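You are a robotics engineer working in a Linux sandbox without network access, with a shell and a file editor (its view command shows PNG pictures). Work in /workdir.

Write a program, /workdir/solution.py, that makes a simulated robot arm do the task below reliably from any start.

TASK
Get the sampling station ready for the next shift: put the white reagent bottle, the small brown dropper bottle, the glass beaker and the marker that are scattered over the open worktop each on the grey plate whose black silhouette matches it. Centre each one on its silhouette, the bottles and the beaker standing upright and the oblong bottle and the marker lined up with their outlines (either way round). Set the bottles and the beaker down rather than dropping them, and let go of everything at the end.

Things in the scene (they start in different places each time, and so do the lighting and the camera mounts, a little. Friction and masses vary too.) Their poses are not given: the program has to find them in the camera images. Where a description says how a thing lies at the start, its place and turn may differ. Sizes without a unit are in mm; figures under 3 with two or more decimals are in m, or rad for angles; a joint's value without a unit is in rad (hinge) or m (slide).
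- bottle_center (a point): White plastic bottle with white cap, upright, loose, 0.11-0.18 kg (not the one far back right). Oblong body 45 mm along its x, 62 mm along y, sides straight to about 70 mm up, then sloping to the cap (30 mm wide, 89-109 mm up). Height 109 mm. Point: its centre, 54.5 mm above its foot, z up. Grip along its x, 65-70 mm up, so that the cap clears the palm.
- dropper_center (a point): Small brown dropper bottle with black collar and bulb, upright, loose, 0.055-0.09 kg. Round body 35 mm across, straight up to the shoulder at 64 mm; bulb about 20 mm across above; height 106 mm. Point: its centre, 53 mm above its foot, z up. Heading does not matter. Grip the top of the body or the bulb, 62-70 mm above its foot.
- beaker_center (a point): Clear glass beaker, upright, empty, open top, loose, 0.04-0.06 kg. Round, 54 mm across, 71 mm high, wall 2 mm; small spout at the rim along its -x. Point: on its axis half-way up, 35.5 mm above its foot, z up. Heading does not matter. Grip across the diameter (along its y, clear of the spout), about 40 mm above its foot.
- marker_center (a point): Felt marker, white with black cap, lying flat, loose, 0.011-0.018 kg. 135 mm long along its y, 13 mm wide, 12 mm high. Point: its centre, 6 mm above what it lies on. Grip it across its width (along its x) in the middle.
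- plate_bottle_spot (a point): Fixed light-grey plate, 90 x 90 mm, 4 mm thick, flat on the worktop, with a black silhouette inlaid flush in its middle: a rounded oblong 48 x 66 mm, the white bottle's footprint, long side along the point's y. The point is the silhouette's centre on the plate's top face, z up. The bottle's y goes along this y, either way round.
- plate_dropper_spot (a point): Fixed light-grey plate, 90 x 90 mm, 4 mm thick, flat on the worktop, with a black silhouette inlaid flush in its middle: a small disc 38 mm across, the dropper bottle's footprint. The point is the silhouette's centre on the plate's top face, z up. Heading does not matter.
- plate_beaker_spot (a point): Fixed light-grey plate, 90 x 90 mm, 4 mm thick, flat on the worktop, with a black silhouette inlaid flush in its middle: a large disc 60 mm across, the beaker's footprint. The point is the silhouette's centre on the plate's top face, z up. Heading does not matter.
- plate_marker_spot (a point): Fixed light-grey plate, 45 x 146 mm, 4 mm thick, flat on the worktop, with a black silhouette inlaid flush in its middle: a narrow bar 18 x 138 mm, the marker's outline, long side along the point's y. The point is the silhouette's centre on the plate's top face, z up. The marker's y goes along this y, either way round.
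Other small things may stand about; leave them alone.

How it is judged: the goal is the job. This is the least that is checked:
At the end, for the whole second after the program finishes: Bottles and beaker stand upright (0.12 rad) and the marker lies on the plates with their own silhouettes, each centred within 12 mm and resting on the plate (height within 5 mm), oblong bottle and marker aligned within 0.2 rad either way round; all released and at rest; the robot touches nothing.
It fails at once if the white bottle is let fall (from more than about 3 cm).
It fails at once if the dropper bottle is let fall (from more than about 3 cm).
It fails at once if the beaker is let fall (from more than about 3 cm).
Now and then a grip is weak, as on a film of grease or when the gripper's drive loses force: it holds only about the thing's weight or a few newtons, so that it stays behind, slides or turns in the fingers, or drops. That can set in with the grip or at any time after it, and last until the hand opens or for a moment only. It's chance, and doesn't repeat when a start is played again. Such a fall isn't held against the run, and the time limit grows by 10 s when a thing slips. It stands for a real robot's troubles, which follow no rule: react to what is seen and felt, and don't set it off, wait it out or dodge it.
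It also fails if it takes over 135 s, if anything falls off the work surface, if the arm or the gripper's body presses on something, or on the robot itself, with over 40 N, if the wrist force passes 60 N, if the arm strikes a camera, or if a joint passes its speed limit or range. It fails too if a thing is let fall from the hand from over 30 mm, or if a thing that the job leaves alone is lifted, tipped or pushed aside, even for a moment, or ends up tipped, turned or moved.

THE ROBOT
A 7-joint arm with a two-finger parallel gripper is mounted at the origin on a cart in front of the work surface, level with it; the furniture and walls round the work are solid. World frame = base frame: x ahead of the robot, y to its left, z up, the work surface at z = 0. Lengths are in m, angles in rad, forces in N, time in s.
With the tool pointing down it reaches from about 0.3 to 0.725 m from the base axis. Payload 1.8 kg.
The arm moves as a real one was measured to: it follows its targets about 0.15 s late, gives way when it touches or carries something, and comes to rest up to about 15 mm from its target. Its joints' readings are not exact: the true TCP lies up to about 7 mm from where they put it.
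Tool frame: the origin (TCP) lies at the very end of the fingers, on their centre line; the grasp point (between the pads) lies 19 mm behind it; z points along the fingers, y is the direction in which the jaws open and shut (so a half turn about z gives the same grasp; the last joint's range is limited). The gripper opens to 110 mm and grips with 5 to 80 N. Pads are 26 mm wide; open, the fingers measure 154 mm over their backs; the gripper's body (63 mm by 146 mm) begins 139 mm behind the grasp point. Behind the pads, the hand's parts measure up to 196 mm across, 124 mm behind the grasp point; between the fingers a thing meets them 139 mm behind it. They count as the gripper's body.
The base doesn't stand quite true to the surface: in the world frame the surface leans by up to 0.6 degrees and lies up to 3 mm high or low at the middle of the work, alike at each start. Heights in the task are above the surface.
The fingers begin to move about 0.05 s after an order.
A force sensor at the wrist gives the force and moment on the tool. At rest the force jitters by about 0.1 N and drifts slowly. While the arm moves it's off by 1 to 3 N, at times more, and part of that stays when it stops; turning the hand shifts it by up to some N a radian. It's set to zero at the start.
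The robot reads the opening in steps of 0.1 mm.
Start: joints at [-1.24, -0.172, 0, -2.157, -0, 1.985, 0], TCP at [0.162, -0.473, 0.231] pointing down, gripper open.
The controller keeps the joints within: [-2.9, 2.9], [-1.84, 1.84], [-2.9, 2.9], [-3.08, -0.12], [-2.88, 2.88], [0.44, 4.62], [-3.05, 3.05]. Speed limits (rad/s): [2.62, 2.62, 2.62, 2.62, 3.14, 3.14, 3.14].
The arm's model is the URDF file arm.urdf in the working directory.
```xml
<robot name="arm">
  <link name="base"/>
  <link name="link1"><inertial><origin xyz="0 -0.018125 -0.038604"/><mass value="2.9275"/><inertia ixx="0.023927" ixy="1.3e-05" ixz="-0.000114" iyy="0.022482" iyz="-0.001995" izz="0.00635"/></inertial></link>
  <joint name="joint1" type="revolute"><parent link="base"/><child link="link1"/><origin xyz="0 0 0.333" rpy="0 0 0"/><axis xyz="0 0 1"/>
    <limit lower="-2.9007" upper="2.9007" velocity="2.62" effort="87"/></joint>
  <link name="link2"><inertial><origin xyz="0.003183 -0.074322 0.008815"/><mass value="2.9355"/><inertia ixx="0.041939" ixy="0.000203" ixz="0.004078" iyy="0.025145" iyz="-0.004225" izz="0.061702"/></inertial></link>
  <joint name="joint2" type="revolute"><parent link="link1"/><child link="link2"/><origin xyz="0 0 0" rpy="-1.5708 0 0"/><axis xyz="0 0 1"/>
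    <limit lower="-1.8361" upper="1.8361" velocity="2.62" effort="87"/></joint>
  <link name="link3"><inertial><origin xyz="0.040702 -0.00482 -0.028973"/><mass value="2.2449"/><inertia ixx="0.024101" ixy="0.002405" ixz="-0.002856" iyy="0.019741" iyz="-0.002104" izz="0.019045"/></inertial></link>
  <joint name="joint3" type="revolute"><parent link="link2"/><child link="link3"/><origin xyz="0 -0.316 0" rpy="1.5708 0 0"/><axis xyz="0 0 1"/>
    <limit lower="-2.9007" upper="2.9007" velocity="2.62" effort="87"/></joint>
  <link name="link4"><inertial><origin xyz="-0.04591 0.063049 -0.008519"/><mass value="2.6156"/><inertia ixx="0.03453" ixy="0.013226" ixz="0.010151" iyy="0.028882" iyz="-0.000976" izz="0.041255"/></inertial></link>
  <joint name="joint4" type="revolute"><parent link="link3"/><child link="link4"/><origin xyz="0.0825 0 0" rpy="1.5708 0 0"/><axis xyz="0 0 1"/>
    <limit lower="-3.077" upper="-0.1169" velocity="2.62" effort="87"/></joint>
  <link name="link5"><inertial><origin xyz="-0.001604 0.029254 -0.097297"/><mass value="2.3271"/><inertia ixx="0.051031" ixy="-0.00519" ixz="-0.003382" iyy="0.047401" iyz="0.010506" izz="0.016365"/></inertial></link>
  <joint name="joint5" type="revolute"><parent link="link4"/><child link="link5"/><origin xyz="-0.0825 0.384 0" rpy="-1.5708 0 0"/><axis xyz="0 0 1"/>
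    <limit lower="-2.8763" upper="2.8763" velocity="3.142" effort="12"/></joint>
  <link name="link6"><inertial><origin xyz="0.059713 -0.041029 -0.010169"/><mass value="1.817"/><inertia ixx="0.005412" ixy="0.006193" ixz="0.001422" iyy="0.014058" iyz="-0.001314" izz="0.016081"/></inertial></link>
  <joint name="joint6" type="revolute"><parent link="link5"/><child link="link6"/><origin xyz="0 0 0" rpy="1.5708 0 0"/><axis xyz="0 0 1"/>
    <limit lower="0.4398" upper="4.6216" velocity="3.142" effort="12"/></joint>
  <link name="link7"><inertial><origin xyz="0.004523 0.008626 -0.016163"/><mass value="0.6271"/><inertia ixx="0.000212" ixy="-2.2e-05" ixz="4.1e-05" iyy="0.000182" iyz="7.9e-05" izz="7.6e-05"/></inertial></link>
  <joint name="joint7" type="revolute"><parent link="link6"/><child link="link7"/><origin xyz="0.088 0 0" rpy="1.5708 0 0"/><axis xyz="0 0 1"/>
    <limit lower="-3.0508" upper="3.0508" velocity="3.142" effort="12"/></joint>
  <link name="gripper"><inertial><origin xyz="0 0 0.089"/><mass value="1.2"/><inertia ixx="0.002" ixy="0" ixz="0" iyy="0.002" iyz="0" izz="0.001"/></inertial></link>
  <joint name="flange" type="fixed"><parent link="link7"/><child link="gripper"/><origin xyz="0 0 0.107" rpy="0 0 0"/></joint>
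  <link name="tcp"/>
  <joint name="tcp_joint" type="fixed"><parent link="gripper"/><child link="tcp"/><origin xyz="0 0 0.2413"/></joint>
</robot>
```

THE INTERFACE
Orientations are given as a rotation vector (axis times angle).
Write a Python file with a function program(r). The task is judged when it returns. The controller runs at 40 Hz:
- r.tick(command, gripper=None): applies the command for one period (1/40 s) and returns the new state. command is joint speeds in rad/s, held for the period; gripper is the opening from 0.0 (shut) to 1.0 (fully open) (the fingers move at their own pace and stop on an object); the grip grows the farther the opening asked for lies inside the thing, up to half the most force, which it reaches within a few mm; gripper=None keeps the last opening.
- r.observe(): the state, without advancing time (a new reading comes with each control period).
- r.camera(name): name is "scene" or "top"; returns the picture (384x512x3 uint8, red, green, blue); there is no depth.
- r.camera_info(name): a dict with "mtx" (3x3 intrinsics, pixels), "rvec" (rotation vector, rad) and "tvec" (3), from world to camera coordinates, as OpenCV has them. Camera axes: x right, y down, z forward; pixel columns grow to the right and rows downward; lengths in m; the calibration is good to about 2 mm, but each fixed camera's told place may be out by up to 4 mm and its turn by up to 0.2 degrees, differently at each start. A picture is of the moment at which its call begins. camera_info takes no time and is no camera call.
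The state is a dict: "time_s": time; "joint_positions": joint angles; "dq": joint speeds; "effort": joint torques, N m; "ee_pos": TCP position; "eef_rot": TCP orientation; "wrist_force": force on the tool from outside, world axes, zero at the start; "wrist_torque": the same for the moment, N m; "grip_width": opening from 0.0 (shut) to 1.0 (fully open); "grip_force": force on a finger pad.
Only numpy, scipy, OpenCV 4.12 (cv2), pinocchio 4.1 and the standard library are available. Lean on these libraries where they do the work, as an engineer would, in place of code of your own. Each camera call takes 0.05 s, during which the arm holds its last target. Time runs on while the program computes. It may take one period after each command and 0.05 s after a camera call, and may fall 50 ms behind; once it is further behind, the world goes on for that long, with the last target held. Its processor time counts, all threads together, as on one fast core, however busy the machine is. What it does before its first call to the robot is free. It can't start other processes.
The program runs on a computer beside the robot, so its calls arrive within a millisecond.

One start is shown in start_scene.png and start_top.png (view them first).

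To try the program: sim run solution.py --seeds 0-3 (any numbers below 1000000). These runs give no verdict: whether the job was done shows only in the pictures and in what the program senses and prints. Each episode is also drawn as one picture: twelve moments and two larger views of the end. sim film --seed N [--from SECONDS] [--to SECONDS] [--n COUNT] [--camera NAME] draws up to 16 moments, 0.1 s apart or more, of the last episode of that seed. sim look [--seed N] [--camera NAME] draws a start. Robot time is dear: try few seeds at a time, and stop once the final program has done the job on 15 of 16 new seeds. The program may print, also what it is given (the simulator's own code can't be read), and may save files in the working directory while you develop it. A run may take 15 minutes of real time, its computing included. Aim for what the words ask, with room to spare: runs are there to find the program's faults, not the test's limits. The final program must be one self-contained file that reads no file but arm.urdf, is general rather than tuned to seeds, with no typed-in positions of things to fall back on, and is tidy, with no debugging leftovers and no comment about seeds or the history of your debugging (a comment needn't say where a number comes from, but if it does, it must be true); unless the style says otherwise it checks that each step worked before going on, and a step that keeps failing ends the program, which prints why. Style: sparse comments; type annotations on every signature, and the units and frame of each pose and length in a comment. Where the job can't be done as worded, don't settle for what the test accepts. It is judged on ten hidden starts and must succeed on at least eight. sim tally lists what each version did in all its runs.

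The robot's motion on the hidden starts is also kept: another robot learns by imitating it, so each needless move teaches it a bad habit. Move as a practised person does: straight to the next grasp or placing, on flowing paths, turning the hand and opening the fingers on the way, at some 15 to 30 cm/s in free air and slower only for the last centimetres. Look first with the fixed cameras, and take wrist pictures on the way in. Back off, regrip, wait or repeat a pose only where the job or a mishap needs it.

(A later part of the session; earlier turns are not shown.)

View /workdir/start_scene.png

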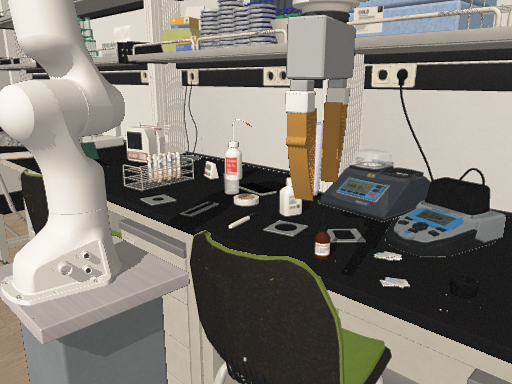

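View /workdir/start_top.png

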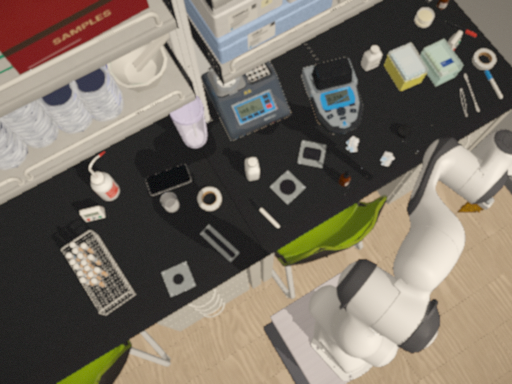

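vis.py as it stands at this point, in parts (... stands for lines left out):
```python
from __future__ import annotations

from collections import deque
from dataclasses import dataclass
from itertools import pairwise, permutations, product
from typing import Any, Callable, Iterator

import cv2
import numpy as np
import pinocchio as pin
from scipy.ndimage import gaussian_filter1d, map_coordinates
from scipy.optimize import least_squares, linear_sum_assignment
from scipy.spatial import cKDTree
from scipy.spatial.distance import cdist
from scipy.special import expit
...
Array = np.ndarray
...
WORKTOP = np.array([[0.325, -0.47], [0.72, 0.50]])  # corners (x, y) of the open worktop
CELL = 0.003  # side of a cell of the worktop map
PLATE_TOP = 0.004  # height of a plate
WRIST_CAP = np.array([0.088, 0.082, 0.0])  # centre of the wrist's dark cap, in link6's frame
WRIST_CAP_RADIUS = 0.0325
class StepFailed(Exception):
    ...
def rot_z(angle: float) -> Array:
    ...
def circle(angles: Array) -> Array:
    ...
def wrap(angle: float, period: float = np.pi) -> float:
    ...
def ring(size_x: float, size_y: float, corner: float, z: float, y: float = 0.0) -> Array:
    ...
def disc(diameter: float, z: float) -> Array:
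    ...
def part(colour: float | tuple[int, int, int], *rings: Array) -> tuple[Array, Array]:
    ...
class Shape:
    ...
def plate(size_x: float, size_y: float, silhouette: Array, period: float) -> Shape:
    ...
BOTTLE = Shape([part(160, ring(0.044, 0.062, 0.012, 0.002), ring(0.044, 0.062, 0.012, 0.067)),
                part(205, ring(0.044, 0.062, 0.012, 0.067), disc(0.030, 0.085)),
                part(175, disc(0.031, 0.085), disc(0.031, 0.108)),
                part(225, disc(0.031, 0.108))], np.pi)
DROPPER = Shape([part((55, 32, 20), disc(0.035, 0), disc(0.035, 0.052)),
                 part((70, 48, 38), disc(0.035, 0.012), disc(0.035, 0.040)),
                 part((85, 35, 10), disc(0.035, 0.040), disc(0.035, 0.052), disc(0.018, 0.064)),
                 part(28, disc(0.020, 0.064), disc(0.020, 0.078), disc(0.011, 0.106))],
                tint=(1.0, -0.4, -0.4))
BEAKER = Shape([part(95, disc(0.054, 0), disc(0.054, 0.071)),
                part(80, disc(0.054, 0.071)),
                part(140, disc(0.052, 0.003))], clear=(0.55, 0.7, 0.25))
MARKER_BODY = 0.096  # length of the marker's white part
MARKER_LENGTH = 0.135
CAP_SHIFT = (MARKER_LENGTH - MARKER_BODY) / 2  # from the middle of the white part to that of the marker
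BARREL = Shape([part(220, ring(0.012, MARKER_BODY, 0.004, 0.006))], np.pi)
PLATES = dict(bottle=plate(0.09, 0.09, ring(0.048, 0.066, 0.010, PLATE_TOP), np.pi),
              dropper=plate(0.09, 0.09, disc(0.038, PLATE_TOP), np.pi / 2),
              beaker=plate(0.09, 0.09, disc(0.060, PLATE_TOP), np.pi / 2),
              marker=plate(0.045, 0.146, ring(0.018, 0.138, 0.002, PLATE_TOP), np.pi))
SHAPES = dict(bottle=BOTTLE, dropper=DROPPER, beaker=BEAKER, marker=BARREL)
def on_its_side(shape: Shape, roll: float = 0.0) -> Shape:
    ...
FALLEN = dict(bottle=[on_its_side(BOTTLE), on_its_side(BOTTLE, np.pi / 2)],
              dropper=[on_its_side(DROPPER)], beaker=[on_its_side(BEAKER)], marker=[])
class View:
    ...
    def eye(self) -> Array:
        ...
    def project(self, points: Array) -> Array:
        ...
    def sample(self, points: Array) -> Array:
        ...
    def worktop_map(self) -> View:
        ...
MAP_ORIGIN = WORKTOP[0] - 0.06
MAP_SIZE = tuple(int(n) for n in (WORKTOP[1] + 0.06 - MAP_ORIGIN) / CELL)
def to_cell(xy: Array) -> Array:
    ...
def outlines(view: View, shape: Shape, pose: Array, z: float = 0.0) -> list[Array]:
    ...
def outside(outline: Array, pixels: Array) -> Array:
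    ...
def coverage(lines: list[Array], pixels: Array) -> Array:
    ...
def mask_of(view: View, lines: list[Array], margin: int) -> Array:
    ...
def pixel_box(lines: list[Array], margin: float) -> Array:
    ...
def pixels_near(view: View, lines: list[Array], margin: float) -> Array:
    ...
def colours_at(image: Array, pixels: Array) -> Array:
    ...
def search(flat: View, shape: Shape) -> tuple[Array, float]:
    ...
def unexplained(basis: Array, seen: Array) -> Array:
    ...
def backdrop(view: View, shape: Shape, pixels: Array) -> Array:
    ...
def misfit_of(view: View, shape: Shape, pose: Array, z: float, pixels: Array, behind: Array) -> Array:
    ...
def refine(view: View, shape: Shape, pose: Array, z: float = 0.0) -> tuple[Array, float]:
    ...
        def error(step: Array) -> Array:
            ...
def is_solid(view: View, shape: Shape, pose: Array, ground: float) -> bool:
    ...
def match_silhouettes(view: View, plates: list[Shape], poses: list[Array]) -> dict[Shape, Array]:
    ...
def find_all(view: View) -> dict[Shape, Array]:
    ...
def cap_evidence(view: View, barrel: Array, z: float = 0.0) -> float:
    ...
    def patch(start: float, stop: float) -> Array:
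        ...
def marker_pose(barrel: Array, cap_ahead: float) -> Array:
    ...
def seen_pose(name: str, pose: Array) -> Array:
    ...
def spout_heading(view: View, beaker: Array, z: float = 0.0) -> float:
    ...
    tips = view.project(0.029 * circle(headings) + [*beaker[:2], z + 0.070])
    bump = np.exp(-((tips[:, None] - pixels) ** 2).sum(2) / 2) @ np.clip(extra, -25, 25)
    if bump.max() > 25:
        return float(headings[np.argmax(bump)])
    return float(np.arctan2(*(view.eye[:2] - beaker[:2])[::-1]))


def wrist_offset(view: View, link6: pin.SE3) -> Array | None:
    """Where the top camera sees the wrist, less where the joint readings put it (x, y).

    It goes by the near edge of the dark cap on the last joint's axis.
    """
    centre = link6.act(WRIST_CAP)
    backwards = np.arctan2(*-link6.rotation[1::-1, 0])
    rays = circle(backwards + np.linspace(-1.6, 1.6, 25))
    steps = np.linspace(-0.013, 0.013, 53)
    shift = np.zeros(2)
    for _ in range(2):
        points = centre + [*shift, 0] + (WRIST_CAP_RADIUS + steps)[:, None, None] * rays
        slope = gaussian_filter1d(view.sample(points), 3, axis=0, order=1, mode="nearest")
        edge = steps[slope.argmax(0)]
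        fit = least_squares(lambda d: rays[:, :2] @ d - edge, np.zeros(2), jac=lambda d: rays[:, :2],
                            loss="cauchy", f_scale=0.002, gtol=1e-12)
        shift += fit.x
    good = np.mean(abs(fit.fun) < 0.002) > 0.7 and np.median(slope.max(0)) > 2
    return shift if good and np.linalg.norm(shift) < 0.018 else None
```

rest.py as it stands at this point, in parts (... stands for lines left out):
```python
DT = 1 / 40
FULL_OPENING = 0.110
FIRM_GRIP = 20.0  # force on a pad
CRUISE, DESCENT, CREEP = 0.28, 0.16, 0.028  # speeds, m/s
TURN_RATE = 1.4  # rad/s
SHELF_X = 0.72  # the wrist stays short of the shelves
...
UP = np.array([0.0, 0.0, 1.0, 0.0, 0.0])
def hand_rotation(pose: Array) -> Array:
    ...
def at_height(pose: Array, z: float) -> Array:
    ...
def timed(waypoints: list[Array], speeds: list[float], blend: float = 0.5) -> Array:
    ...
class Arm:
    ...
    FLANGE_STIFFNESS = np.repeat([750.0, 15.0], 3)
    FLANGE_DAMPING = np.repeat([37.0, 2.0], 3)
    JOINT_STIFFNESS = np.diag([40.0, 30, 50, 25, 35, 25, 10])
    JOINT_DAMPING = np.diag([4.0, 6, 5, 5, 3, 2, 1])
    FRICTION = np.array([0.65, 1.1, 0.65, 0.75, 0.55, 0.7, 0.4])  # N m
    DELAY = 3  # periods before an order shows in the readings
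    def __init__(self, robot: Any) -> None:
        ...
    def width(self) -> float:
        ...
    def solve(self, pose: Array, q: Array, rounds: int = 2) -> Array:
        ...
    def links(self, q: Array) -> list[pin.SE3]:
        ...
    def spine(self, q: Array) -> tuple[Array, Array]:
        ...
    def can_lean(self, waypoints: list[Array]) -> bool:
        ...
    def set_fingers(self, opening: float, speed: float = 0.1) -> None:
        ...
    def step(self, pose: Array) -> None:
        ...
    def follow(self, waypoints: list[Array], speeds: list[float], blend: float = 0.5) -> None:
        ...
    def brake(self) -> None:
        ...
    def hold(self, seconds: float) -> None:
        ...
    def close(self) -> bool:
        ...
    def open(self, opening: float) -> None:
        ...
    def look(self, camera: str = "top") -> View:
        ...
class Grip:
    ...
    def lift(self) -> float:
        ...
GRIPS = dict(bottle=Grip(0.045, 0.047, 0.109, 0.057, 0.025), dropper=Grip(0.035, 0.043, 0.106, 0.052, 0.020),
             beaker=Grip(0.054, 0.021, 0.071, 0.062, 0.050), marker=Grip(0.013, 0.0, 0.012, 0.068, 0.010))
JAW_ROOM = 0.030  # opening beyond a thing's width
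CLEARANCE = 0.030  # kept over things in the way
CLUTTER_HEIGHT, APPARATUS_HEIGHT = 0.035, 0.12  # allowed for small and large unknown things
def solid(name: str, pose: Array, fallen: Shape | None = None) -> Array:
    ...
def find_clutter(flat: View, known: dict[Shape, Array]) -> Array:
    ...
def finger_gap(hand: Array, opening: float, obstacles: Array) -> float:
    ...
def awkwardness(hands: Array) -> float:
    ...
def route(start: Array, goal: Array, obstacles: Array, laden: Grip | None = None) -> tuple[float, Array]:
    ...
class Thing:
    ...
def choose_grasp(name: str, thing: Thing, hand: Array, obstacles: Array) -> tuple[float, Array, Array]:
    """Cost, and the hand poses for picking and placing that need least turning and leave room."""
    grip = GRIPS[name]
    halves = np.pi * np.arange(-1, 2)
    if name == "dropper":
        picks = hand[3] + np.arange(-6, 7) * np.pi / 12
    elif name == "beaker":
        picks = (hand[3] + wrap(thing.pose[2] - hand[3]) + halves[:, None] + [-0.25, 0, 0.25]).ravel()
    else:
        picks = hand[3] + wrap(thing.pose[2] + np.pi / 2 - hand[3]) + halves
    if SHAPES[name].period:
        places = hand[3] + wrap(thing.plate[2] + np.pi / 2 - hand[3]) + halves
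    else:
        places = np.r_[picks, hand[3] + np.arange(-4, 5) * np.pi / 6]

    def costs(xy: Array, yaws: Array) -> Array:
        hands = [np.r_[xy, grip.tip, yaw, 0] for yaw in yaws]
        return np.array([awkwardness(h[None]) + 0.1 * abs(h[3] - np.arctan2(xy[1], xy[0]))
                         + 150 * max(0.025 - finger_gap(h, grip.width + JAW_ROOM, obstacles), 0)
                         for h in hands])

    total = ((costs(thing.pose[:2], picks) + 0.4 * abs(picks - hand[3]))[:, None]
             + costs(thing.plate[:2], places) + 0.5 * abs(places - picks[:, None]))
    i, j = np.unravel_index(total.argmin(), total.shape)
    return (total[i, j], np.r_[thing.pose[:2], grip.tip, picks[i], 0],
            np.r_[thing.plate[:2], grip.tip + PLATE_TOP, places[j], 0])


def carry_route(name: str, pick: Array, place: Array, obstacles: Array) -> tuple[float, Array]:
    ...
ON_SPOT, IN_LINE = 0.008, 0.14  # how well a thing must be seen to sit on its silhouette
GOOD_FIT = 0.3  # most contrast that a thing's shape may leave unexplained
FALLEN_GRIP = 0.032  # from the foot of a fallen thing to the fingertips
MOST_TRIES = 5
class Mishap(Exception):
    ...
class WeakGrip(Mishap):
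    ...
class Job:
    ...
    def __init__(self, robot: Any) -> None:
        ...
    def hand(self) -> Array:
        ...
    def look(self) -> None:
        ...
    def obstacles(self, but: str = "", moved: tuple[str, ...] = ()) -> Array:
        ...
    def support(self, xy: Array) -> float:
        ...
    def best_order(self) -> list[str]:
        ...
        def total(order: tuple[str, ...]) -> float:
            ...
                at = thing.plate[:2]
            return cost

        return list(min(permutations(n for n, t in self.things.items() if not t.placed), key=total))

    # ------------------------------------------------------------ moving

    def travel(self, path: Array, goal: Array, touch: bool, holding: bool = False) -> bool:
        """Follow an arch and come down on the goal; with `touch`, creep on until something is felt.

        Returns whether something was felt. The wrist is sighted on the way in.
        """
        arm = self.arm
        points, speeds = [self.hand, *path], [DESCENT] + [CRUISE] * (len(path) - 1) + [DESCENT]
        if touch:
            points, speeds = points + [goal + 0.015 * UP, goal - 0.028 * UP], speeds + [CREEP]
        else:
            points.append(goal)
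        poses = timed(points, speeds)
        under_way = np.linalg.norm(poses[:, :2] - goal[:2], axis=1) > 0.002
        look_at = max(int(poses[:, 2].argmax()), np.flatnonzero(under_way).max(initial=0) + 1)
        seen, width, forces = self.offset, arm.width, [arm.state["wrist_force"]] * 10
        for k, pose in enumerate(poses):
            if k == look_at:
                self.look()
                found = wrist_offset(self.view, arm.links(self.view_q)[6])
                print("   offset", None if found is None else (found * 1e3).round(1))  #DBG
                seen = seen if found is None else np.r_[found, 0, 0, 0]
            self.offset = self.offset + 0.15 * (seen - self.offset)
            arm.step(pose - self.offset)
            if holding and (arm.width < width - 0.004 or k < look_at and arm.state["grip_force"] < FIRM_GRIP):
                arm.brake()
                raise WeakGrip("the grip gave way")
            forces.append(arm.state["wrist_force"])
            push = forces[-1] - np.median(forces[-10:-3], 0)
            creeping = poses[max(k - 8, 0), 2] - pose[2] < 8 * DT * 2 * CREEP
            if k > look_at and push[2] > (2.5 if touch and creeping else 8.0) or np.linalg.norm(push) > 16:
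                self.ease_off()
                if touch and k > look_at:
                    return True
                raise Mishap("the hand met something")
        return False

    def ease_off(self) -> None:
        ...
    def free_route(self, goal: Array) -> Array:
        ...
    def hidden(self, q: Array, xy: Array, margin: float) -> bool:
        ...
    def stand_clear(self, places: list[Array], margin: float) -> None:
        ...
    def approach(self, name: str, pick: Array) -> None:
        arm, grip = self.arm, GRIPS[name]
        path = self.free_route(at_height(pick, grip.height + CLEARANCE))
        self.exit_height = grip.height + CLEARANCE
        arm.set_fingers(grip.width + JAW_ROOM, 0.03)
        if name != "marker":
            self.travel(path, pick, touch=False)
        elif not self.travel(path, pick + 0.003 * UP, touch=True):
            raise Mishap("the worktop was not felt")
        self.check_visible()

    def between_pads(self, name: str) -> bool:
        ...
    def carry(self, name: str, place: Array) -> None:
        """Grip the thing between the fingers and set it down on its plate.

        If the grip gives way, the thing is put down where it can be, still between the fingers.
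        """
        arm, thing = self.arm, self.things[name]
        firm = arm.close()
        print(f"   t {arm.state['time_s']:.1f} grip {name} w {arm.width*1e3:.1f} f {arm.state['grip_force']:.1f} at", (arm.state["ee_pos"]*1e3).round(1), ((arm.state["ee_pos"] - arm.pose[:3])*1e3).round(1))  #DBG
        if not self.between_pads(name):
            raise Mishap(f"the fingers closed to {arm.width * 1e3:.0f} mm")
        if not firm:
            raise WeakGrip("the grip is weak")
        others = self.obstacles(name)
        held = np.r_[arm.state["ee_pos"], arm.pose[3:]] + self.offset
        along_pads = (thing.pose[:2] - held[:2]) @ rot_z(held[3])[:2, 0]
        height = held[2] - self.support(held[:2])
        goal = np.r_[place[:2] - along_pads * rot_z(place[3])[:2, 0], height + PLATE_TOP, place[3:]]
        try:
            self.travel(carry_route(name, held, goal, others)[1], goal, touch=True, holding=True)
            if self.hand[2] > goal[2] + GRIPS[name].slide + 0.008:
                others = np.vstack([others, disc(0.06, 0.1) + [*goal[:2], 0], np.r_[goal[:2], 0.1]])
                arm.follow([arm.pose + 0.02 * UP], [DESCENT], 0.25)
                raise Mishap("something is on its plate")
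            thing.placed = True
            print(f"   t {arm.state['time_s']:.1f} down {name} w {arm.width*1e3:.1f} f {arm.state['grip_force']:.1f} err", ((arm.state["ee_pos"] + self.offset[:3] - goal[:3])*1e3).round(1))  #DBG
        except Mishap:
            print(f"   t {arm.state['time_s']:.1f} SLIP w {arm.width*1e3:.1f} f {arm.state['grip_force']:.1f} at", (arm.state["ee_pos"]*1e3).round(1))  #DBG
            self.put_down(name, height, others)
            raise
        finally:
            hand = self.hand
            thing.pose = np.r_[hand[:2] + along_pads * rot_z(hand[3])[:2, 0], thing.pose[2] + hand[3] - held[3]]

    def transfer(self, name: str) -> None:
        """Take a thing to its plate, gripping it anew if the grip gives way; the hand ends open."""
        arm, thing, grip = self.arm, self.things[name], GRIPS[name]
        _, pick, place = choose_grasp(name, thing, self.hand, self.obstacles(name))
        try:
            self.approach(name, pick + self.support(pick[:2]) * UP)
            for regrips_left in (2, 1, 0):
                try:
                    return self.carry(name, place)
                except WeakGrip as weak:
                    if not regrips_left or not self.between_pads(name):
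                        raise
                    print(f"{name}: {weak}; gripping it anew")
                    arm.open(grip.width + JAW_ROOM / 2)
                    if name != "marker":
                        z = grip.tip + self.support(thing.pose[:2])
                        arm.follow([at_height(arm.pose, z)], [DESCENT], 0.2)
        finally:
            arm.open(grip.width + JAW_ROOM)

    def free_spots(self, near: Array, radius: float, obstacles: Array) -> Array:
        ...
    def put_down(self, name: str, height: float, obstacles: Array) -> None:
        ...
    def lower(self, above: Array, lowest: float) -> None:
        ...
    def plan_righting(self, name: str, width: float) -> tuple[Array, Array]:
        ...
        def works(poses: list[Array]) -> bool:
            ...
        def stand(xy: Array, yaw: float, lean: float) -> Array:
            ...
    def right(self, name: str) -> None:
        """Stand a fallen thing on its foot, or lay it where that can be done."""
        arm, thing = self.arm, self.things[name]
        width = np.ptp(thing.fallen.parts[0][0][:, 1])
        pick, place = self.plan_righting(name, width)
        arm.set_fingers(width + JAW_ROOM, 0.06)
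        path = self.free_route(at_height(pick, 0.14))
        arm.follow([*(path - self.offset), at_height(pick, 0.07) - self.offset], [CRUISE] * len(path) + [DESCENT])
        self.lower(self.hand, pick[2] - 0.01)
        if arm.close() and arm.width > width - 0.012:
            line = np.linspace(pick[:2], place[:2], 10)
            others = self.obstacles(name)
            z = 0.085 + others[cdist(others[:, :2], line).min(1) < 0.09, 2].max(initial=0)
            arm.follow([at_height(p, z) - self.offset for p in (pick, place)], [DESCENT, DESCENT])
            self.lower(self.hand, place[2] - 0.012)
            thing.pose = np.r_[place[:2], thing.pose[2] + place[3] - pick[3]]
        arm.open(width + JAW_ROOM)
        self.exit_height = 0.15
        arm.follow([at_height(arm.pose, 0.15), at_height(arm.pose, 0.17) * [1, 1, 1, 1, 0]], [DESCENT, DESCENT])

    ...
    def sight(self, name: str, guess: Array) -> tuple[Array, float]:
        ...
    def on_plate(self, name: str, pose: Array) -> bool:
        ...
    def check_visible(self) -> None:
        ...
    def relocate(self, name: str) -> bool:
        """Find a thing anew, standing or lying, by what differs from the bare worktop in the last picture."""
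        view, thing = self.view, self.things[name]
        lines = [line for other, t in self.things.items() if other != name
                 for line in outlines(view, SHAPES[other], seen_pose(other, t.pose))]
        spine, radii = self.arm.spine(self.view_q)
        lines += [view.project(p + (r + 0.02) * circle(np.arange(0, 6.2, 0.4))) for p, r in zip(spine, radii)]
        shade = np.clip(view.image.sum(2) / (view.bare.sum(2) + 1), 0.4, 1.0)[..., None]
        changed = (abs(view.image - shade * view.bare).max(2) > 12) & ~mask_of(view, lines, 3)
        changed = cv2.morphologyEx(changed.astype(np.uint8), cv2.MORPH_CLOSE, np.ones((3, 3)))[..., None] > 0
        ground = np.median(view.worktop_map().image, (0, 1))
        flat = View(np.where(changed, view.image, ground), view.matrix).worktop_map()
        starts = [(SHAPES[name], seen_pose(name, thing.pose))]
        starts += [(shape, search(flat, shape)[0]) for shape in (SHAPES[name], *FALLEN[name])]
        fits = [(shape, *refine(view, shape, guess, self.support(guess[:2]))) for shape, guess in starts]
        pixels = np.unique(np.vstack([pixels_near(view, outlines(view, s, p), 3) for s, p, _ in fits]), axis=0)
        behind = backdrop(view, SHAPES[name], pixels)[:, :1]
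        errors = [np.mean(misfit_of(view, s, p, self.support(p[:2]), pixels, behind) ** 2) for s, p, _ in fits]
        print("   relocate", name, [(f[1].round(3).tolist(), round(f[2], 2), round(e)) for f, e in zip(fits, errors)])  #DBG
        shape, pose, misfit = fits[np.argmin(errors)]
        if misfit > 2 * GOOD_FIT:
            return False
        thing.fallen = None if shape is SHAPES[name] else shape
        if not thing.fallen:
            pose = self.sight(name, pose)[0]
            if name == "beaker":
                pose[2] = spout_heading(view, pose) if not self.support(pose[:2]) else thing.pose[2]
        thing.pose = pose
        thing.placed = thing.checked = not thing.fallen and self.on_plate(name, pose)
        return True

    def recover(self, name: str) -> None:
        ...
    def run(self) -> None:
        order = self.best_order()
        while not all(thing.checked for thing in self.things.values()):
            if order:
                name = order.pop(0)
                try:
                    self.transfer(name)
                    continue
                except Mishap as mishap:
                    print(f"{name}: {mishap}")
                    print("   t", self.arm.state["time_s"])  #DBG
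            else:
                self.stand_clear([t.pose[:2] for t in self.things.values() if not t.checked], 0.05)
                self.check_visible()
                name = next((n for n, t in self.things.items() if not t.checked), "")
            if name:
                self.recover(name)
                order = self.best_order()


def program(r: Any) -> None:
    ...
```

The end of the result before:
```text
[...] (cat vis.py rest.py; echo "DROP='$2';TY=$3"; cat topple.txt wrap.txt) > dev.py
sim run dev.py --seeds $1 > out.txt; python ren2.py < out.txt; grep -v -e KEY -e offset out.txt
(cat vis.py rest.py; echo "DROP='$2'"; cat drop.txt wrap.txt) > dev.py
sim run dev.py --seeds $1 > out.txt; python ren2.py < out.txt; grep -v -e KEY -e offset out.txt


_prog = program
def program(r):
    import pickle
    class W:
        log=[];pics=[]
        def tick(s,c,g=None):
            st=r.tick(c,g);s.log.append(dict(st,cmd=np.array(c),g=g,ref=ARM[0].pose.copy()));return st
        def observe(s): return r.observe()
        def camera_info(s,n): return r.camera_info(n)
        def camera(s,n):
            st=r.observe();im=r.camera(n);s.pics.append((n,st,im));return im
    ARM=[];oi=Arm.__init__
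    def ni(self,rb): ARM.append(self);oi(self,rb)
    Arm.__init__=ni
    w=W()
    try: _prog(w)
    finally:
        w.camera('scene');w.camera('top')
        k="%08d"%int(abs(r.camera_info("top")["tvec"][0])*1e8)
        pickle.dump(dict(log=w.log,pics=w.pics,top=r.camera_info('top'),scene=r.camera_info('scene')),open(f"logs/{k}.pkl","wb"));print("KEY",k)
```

```bash
cd /workdir && cat topple.txt; cat ends.py; python -c "
import pickle,cv2,numpy as np
d=pickle.load(open('logs/s0.pkl','rb'))
for i,(n,st,im) in enumerate(d['pics']): print(i,n,round(st['time_s'],1),st['ee_pos'].round(3))
"; tail -40 out.txt; sim tally | tail -40
```

```text

_carry=Job.carry
def carry(self,name,place):
    if name in DROP and not getattr(self,'dropped',0):
        self.dropped=1;arm=self.arm;arm.close();p=arm.pose.copy()
        xy=self.free_spots(np.array([.52,p[1]*.5]),.11,self.obstacles(name))[0]
        for yaw in TY:
            g=np.r_[xy,.06,yaw,1.0]
            if arm.can_lean([at_height(p,.2),at_height(g,.2),g]):break
        arm.follow([at_height(p,.2),at_height(g,.2),at_height(g,.09)],[.2,.2,.2]);self.lower(self.hand,.02);arm.open(.1);arm.hold(.5)
        arm.follow([at_height(arm.pose,.17),at_height(arm.pose,.18)*[1,1,1,1,0]],[.2,.2]);self.things[name].pose[:2]=xy
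        raise Mishap("TEST topple")
    return _carry(self,name,place)
Job.carry=carry
import pickle,sys
exec(open('vis.py').read())
rows=[]
for s in sys.argv[1:]:
    d=pickle.load(open(f"logs/s{s}.pkl","rb"));V=lambda n,im:View(im.astype('f4'),d[n]['mtx']@np.c_[cv2.Rodrigues(d[n]['rvec'])[0],d[n]['tvec']])
    first=V('top',d['pics'][0][2]);last=V('top',d['pics'][-1][2]);sc=V('scene',d['pics'][-2][2]);ims=[]
    for n,sh in PLATES.items():
        p=refine(first,sh,search(first.worktop_map(),sh)[0])[0]
        for v,S in((last,51 if n=='marker' else 41),(sc,61)):
            c=v.project(np.r_[p[:2],.03*(n!='marker')]).round();k=230/S
            im=cv2.resize((255*(cv2.getRectSubPix(v.image,(S,S),tuple(c))/255)**.7).astype('u1'),(230,230),interpolation=cv2.INTER_CUBIC)
            if v is last and n!='marker':
                for l in outlines(v,SHAPES[n],p,.004)[::3 if n!='beaker' else 1]: cv2.polylines(im,[(((l-c+S//2+.5)*k-.5)*16).astype('i4')],True,(0,255,0),1,cv2.LINE_AA,4)
            ims.append(im)
    cv2.putText(ims[0],s,(2,20),0,.7,(255,255,0),2);rows.append(np.hstack(ims))
cv2.imwrite("pics/v.png",np.vstack(rows)[...,::-1])
0 top 0.0 [ 0.162 -0.473  0.229]
1 scene 0.1 [ 0.162 -0.473  0.229]
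2 top 1.8 [ 0.384 -0.337  0.106]
3 top 13.1 [ 0.196 -0.313  0.158]
4 top 28.2 [ 0.131 -0.345  0.158]
5 top 30.0 [ 0.438 -0.283  0.099]
6 top 34.1 [0.445 0.312 0.055]
7 top 37.4 [0.559 0.012 0.133]
8 top 40.2 [ 0.416 -0.165  0.078]
9 top 43.2 [ 0.559 -0.245  0.138]
10 top 46.7 [0.586 0.173 0.083]
11 top 50.2 [ 0.472 -0.018  0.047]
12 top 52.9 [0.43  0.131 0.043]
13 top 56.0 [0.197 0.312 0.159]
14 scene 56.0 [0.197 0.312 0.159]
15 top 56.1 [0.198 0.312 0.159]
seed 16: ran (60.55 s, 1.18 s of it while the program computed)
  peaks (forces smoothed over 0.04 s; joint_speed as a share of its limit): {'wrist_N': 8.21, 'joint_speed': 0.52}
  printed:
       offset [-2.7 -1.7]
    bottle: TEST topple
       t 12.6333
       relocate bottle [([0.483, -0.199, 2.987], 0.3, 3094), ([0.461, -0.197, -0.08], 0.18, 2876), ([0.497, -0.233, 1.771], 0.27, 1297), ([0.469, -0.232, 1.565], 0.07, 322)]
    bottle: it has fallen over
       relocate bottle [([0.477, -0.215, 1.388], 0.15, 1489), ([0.488, -0.227, -0.043], 0.02, 40), ([0.483, -0.192, 4.895], 0.22, 677), ([0.484, -0.19, 4.949], 0.16, 552)]
       offset [-3.5 -1.7]
       t 31.9 grip beaker w 52.1 f 39.7 at [585.  -99.2  20.4] [ 0.4  1.3 -0.6]
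       offset [-3.8 -2.4]
       t 33.8 down beaker w 52.1 f 39.7 err [0.4 0.4 1.1]
       offset [-3.4 -3.5]
       check beaker [4.2 2.5] 0.031 0.035 True
       t 38.0 grip marker w 8.4 f 40.0 at [444.6 170.3   4.1] [1.  0.6 0.2]
       offset [-3.6 -3.1]
       t 39.9 down marker w 8.4 f 40.0 err [-0.1 -0.7  2.5]
       offset [-3.8 -3. ]
       t 43.1 grip dropper w 26.5 f 40.0 at [554.8 277.7  42.9] [ 0.1 -0.4 -0.1]
       offset [-3.2 -2.2]
       t 46.3 down dropper w 26.5 f 40.0 err [-1.1  1.3 -0.8]
       offset [-3.1 -1.8]
       check marker [-0.2 -1. ] 0.018 -0.005 True
       t 49.8 grip bottle w 41.2 f 40.0 at [ 490.2 -225.7   46.3] [-0.6 -0.6 -0.7]
       t 51.5 SLIP w 41.0 f 40.0 at [548.   65.2 117.8]
    bottle: the grip gave way; gripping it anew
       t 53.9 grip bottle w 41.0 f 40.0 at [548.3  32.2  48.1] [-0.1 -0.2  1.1]
       offset [-3.6 -3.5]
       t 56.7 down bottle w 41.0 f 40.0 err [ 0.2  0.8 -0.2]
       check bottle [-1.5 -2. ] 0.014 -0.035 True
       check dropper [-1.3  4.4] 0.074 1.291 True
    All four things are on their plates.
    KEY 22870622
seed 16 drawn, picture: /workdir/pics/film_82_16.png
1 run
version 1, cap.py: 2 runs, on seeds 0-1; peak wrist force 0 N, highest fall 0 mm, largest shift of a thing to be left alone 0 mm
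version 2, cap.py: 54 runs, on seeds 2-55; peak wrist force 0 N, highest fall 0 mm, largest shift of a thing to be left alone 0 mm
version 3, exp1.py: 1 runs, on seeds 0; peak wrist force 10 N, highest fall 0 mm, largest shift of a thing to be left alone 0 mm
version 4, dev.py: 2 runs, on seeds 0-1; peak wrist force 19 N, highest fall 2 mm, largest shift of a thing to be left alone 0 mm
version 5, dev.py: 4 runs, on seeds 0-3; peak wrist force 11 N, highest fall 0 mm, largest shift of a thing to be left alone 0 mm
version 6, dev.py: 6 runs, on seeds 3-8; peak wrist force 13 N, highest fall 0 mm, largest shift of a thing to be left alone 0 mm
version 7, dev.py: 8 runs, on seeds 9-16; peak wrist force 18 N, highest fall 405 mm, largest shift of a thing to be left alone 0 mm
version 8, dev.py: 1 runs, on seeds 0; peak wrist force 20 N, highest fall 52 mm, largest shift of a thing to be left alone 0 mm
version 9, dev.py: 1 runs, on seeds 6; peak wrist force 11 N, highest fall 38 mm, largest shift of a thing to be left alone 0 mm
version 10, dev.py: 1 runs, on seeds 16; peak wrist force 10 N, highest fall 32 mm, largest shift of a thing to be left alone 0 mm
version 11, dev.py: 1 runs, on seeds 0; peak wrist force 11 N, highest fall 0 mm, largest shift of a thing to be left alone 0 mm
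version 12, dev.py: 1 runs, on seeds 16; peak wrist force 8 N, highest fall 4 mm, largest shift of a thing to be left alone 0 mm
The program as it stands hasn't run.
```

```bash
cd /workdir && cat > fb.py <<'E'
import pickle
exec(open('vis.py').read())
d=pickle.load(open("logs/s0.pkl","rb"));V=lambda n,im:View(im.astype('f4'),d[n]['mtx']@np.c_[cv2.Rodrigues(d[n]['rvec'])[0],d[n]['tvec']])
v0=V('top',d['pics'][0][2]);poses=find_all(v0);print(poses[BEAKER],poses[PLATES['beaker']],v0.eye)
ims=[]
for i,c in ((0,poses[BEAKER]),(3,None),(4,None),(15,poses[PLATES['beaker']])):
    v=V('top',d['pics'][i][2])
    if c is None:
        im=v.image.astype('u1');ims.append(cv2.resize(im[100:350,130:380],(500,500),interpolation=cv2.INTER_CUBIC))
    else:
        p=v.project(np.r_[c[:2],.03]).round();ims.append(cv2.resize(cv2.getRectSubPix(v.image,(60,60),tuple(p)).astype('u1'),(500,500),interpolation=cv2.INTER_CUBIC))
cv2.imwrite('pics/v.png',np.vstack([np.hstack(ims[:2]),np.hstack(ims[2:])])[...,::-1])
E
python fb.py
```

View /workdir/pics/v.png

```text
[ 0.39126693 -0.33173735  0.        ] [0.44776744 0.32116831 1.17775608] [0.04616474 0.26567755 1.73201936]
```

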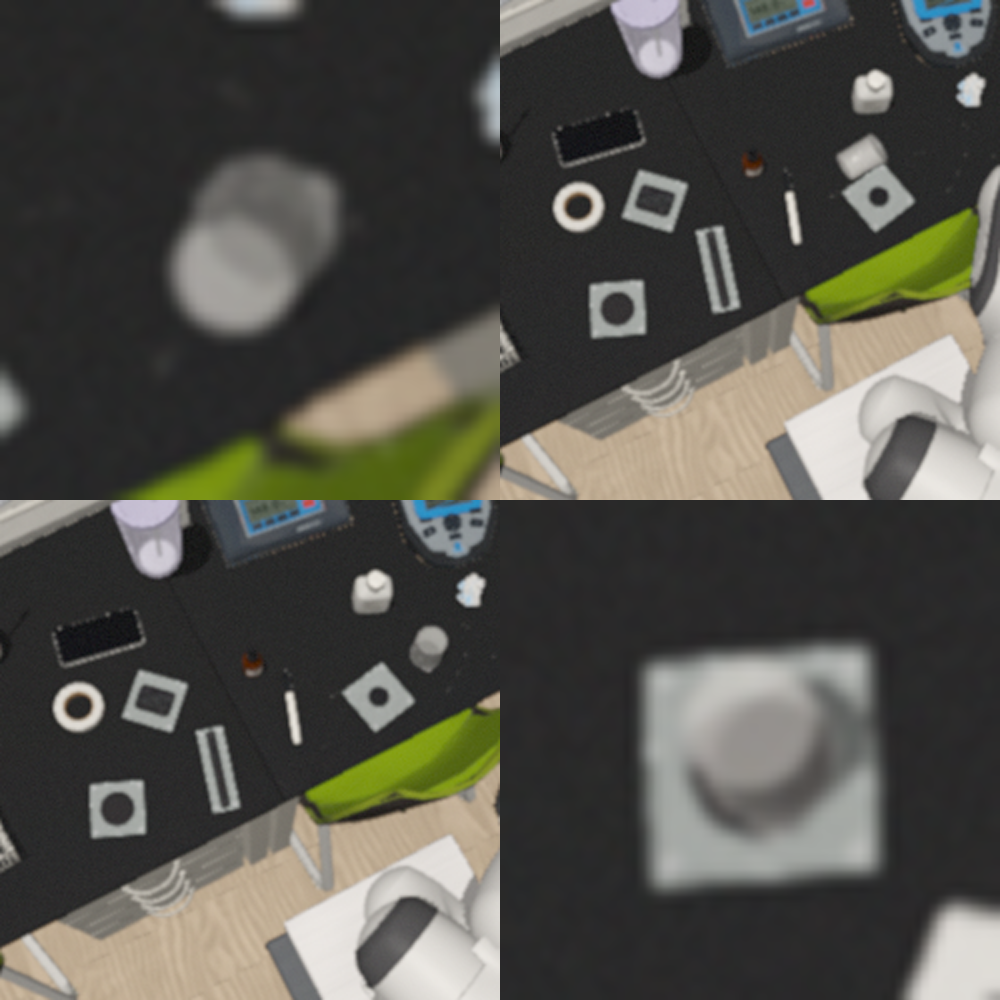

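```bash
cd /workdir && cat > fb.py <<'E'
import pickle
exec(open('vis.py').read())
d=pickle.load(open("logs/s0.pkl","rb"));V=lambda n,im:View(im.astype('f4'),d[n]['mtx']@np.c_[cv2.Rodrigues(d[n]['rvec'])[0],d[n]['tvec']])
v0=V('top',d['pics'][0][2]);poses=find_all(v0)
flat=v0.worktop_map()
loose = mask_of(v0, [line for shape in SHAPES.values() for line in outlines(v0, shape, poses[shape])], 2)
bare=np.where(loose[..., None], np.median(flat.image, (0, 1)), v0.image)
v=V('top',d['pics'][3][2]);v.bare=bare
F=FALLEN['beaker'][0]
ch=(abs(v.image-bare).max(2)>12)[...,None];g=np.median(flat.image,(0,1))
fl=View(np.where(ch,v.image,g),v.matrix).worktop_map()
p,m=search(fl,F);print(p,m)
ims=[]
for q in (p,np.r_[p[:2]+.071*rot_z(p[2])[:2,0],p[2]+np.pi]):
    q,m=refine(v,F,q);print(q,m)
    px=pixels_near(v,outlines(v,F,q),3)
    sh=coverage(outlines(v,F,q),px);print(np.linalg.lstsq(sh,colours_at(v.image,px)[:,1],rcond=None)[0],sh.sum(0))
    c=v.project(np.r_[q[:2]+.035*rot_z(q[2])[:2,0],.027]).round();S=41;k=500/S
    im=cv2.resize(cv2.getRectSubPix(v.image,(S,S),tuple(c)).astype('u1'),(500,500),interpolation=cv2.INTER_CUBIC)
    if not ims: ims.append(im.copy())
    for l,col in zip(outlines(v,F,q),((0,255,0),(255,0,0),(0,0,255))): cv2.polylines(im,[(((l-c+S//2+.5)*k-.5)*16).astype('i4')],True,col,1,cv2.LINE_AA,4)
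    ims.append(im)
cv2.imwrite('pics/v.png',np.hstack(ims)[...,::-1])
def lv(v,q,z=0):
    px=pixels_near(v,outlines(v,BEAKER,q,z),0)
    ls=outlines(v,BEAKER,q,z);rim,foot=outside(ls[1],px),outside(ls[2],px)
    g=colours_at(v.image,px)[:,1]
    a,b=g[(foot<-.5)&(rim>.5)],g[(rim<-.5)&(foot>.5)]
    return len(a),len(b),np.median(a),np.median(b)
v=V('top',d['pics'][4][2]);v.bare=bare
ch=(abs(v.image-bare).max(2)>12)[...,None]
fl=View(np.where(ch,v.image,g),v.matrix).worktop_map()
p,m=search(fl,BEAKER);q,m=refine(v,BEAKER,p);print(p,q,m,lv(v,q))
print(lv(v0,poses[BEAKER]))
for s in range(0,17):
    try: d=pickle.load(open(f"logs/s{s}.pkl","rb"))
    except: continue
    a=V('top',d['pics'][0][2]);P=find_all(a);b=V('top',d['pics'][-1][2])
    print(s,lv(a,P[BEAKER]),lv(b,P[PLATES['beaker']],.004))
E
python fb.py
```

View /workdir/pics/v.png

```text
[ 0.4955 -0.2035  1.8   ] 0.5025159120559692
[ 0.48926805 -0.20744037  1.60075417] 0.05617978316671211
[ 56.25434323 177.88496139 123.2235145  134.70261269] [231.59583098 271.261929    45.81325297  48.32898705]
[ 0.4870256  -0.13732325  4.7514967 ] 0.05595679940700279
[ 55.37321222 176.84906474 114.67195065 152.16279945] [231.09706632 269.98436105  52.47433001  43.44424262]
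[ 0.4625 -0.3025  0.    ] [ 0.46426977 -0.30689176  0.        ] 0.06468421469147882 (74, 98, np.float32(152.5), np.float32(41.0))
(76, 99, np.float32(161.0), np.float32(100.0))
0 (76, 99, np.float32(161.0), np.float32(100.0)) (39, 67, np.float32(88.0), np.float32(186.0))
1 (55, 78, np.float32(162.0), np.float32(89.0)) (62, 90, np.float32(168.0), np.float32(154.0))
2 (73, 92, np.float32(166.0), np.float32(103.0)) (66, 88, np.float32(156.0), np.float32(144.5))
3 (66, 88, np.float32(158.5), np.float32(93.0)) (60, 84, np.float32(164.0), np.float32(164.5))
4 (31, 59, np.float32(142.0), np.float32(87.0)) (79, 100, np.float32(217.0), np.float32(215.0))
5 (54, 79, np.float32(138.0), np.float32(79.0)) (52, 73, np.float32(138.0), np.float32(127.0))
6 (44, 62, np.float32(140.0), np.float32(90.0)) (63, 82, np.float32(142.0), np.float32(159.0))
7 (75, 91, np.float32(140.0), np.float32(81.0)) (60, 81, np.float32(143.0), np.float32(154.0))
8 (77, 97, np.float32(142.0), np.float32(83.0)) (78, 101, np.float32(140.0), np.float32(147.0))
9 (72, 92, np.float32(141.0), np.float32(78.5)) (67, 87, np.float32(143.0), np.float32(147.0))
10 (55, 79, np.float32(161.0), np.float32(98.0)) (37, 64, np.float32(163.0), np.float32(159.5))
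11 (80, 103, np.float32(160.0), np.float32(92.0)) (49, 70, np.float32(162.0), np.float32(162.0))
12 (37, 63, np.float32(145.0), np.float32(80.0)) (61, 87, np.float32(149.0), np.float32(151.0))
13 (60, 79, np.float32(159.5), np.float32(90.0)) (38, 60, np.float32(226.0), np.float32(229.0))
14 (51, 75, np.float32(162.0), np.float32(96.0)) (74, 93, np.float32(50.0), np.float32(170.0))
15 (59, 77, np.float32(137.0), np.float32(81.0)) (65, 86, np.float32(137.0), np.float32(112.0))
16 (67, 88, np.float32(142.0), np.float32(80.0)) (73, 94, np.float32(145.0), np.float32(161.0))
```

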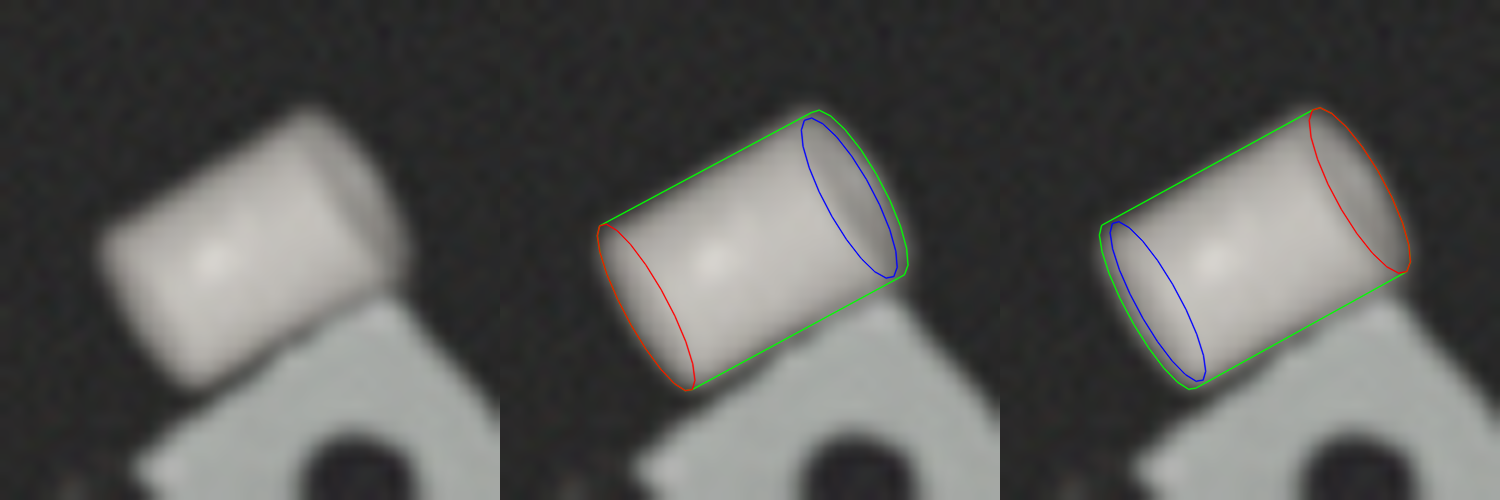

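```bash
cd /workdir && python - <<'E'
def sub(f,a,b):
    s=open(f).read();assert s.count(a)==1,(f,a,s.count(a));open(f,'w').write(s.replace(a,b))
sub('vis.py','from __future__','"""Puts two bottles, a beaker and a marker on the plates that bear their silhouettes."""\nfrom __future__')
sub('vis.py','from typing import Any, Callable, Iterator','from typing import Any')
sub('vis.py','''def wrist_offset(''','''def upside_down(view: View, beaker: Array, z: float) -> bool:
    """Whether the beaker's floor, its brightest part, shows where its rim should be."""
    lines = outlines(view, BEAKER, beaker, z)
    pixels = pixels_near(view, lines, 0.0)
    _, _, rim, floor = np.linalg.lstsq(coverage(lines, pixels), colours_at(view.image, pixels)[:, 1], rcond=None)[0]
    return bool(rim > floor + 35)


def wrist_offset(''')
sub('rest.py','''    def travel(self, path: Array, goal: Array, touch: bool, holding: bool = False) -> bool:
        """Follow an arch and come down on the goal; with `touch`, creep on until something is felt.

        Returns whether something was felt. The wrist is sighted on the way in.
        """
        arm = self.arm
''','''    def travel(self, path: Array, goal: Array, touch: bool, opening: float | None = None) -> bool:
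        """Follow an arch and come down on the goal; with `touch`, creep on until something is felt.

        An empty hand takes on `opening` once it has risen; without one, the grip is watched.
        The wrist is sighted on the way in. Returns whether something was felt.
        """
        arm = self.arm
''')
sub('rest.py','''            if holding and (arm.width < width - 0.004 or k < look_at and arm.state["grip_force"] < FIRM_GRIP):
                arm.brake()
                raise WeakGrip("the grip gave way")
''','''            if opening is not None:
                if pose[2] > path[0, 2] - 0.02 or k == look_at:
                    arm.set_fingers(opening, 0.07)
            elif arm.width < width - 0.004 or (k < look_at and arm.state["grip_force"] < FIRM_GRIP):
                arm.brake()
                raise WeakGrip("the grip gave way")
''')
sub('rest.py','''            creeping = poses[max(k - 8, 0), 2] - pose[2] < 8 * DT * 2 * CREEP
            if k > look_at and push[2] > (2.5 if touch and creeping else 8.0) or np.linalg.norm(push) > 16:
''','''            creeping = pose[2] < goal[2] + 0.017 and poses[max(k - 8, 0), 2] - pose[2] < 8 * DT * 2 * CREEP
            if (k > look_at and push[2] > (2.5 if touch and creeping else 8.0)) or np.linalg.norm(push) > 16:
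''')
sub('rest.py','''        arm, grip = self.arm, GRIPS[name]
        path = self.free_route(at_height(pick, grip.height + CLEARANCE))
        self.exit_height = grip.height + CLEARANCE
        arm.set_fingers(grip.width + JAW_ROOM, 0.03)
        if name != "marker":
            self.travel(path, pick, touch=False)
        elif not self.travel(path, pick + 0.003 * UP, touch=True):
''','''        """Bring the open fingers round a thing; for the marker, down on to the worktop."""
        grip = GRIPS[name]
        path = self.free_route(at_height(pick, grip.height + CLEARANCE))
        self.exit_height = grip.height + CLEARANCE
        if name != "marker":
            self.travel(path, pick, touch=False, opening=grip.width + JAW_ROOM)
        elif not self.travel(path, pick + 0.003 * UP, touch=True, opening=grip.width + JAW_ROOM):
''')
sub('rest.py','''goal, touch=True, holding=True)
''','''goal, touch=True)
            if self.hand[2] > goal[2] + 0.02:  # felt early: make sure of it before letting go
                self.lower(self.hand, goal[2] - 0.005)
''')
sub('rest.py','''            for regrips_left in (2, 1, 0):
                try:
                    return self.carry(name, place)
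''','''            for regrips_left in (2, 1, 0):
                try:
                    self.carry(name, place)
                    break
''')
sub('rest.py','''        finally:
            arm.open(grip.width + JAW_ROOM)
''','''        except Mishap as mishap:
            print(f"{name}: {mishap}")
        arm.open(grip.width + JAW_ROOM)
''')
sub('rest.py','''                name = order.pop(0)
                try:
                    self.transfer(name)
                    continue
                except Mishap as mishap:
                    print(f"{name}: {mishap}")
                    print("   t", self.arm.state["time_s"])  #DBG
            else:
                self.stand_clear([t.pose[:2] for t in self.things.values() if not t.checked], 0.05)
                self.check_visible()
                name = next((n for n, t in self.things.items() if not t.checked), "")
            if name:
                self.recover(name)
''','''                name = order.pop(0)
                self.transfer(name)
                in_doubt = [] if self.things[name].placed else [name]
            else:
                self.stand_clear([t.pose[:2] for t in self.things.values() if not t.checked], 0.05)
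                self.check_visible()
                in_doubt = [name for name, thing in self.things.items() if not thing.checked]
            if in_doubt:
                self.recover(in_doubt[0])
''')
sub('rest.py','''            thing.pose = np.r_[place[:2], thing.pose[2] + place[3] - pick[3]]
''','''            heading = thing.pose[2] + place[3] - pick[3]
            to_foot = 0.0 if place[4] else FALLEN_GRIP
            thing.pose = np.r_[place[:2] - to_foot * rot_z(heading)[:2, 0], heading]
''')
sub('rest.py','''            if name == "beaker":
                pose[2] = spout_heading(view, pose) if not self.support(pose[:2]) else thing.pose[2]
''','''            if name == "beaker":
                if upside_down(view, pose, self.support(pose[:2])):
                    raise StepFailed("the beaker stands upside down")
                pose[2] = spout_heading(view, pose) if not self.support(pose[:2]) else thing.pose[2]
        elif name == "beaker":  # its ends look alike: the foot is taken to be nearer to where it last was
            turned = np.r_[pose[:2] + GRIPS[name].height * rot_z(pose[2])[:2, 0], pose[2] + np.pi]
            pose = min(pose, turned, key=lambda p: np.linalg.norm(p[:2] - thing.pose[:2]))
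''')
E
cat > ud.py <<'E'
import pickle
exec(open('vis.py').read())
V=lambda n,im:View(im.astype('f4'),d[n]['mtx']@np.c_[cv2.Rodrigues(d[n]['rvec'])[0],d[n]['tvec']])
def lv(view,b,z):
    lines = outlines(view, BEAKER, b, z);pixels = pixels_near(view, lines, 0.0)
    w=np.linalg.lstsq(coverage(lines, pixels), colours_at(view.image, pixels)[:, 1], rcond=None)[0]
    ls=lines;px=pixels;rim,foot=outside(ls[1],px),outside(ls[2],px);g=colours_at(view.image,px)[:,1]
    return round(w[2]-w[3]), round(np.median(g[(rim<0)&(foot>0)])-np.median(g[(foot<0)&(rim>0)]))
for s in range(0,17):
    d=pickle.load(open(f"logs/s{s}.pkl","rb"))
    a=V('top',d['pics'][0][2]);P=find_all(a);b=V('top',d['pics'][-1][2])
    b.bare=np.where(mask_of(a,[l for sh in SHAPES.values() for l in outlines(a,sh,P[sh])],2)[...,None],np.median(a.worktop_map().image,(0,1)),a.image)
    q=refine(b,BEAKER,P[PLATES['beaker']],.004)[0]
    print(s,lv(a,P[BEAKER],0),lv(b,q,.004))
    if s==0:
        c=V('top',d['pics'][4][2]);c.bare=b.bare
        q,m=refine(c,BEAKER,np.array([.475,-.28,0]));print('inv',q,m,lv(c,q,0))
E
python ud.py
```

```text
0 (-52, -61) (69, 88)
inv [ 0.44466991 -0.28107942  0.        ] 0.05943414288920076 (54, 64)
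1 (-67, -71) (-3, -13)
2 (-54, -62) (-5, -11)
3 (-59, -64) (-2, -2)
4 (-50, -54) (-4, -2)
5 (-54, -58) (0, -12)
6 (-46, -50) (26, 17)
7 (-53, -58) (23, 11)
8 (-53, -57) (12, 4)
9 (-56, -62) (10, 4)
10 (-58, -61) (-9, -16)
11 (-58, -67) (14, 2)
12 (-60, -62) (7, 4)
13 (-62, -68) (-3, 0)
14 (-57, -63) (114, 116)
15 (-50, -55) (-17, -26)
16 (-56, -61) (13, 14)
```

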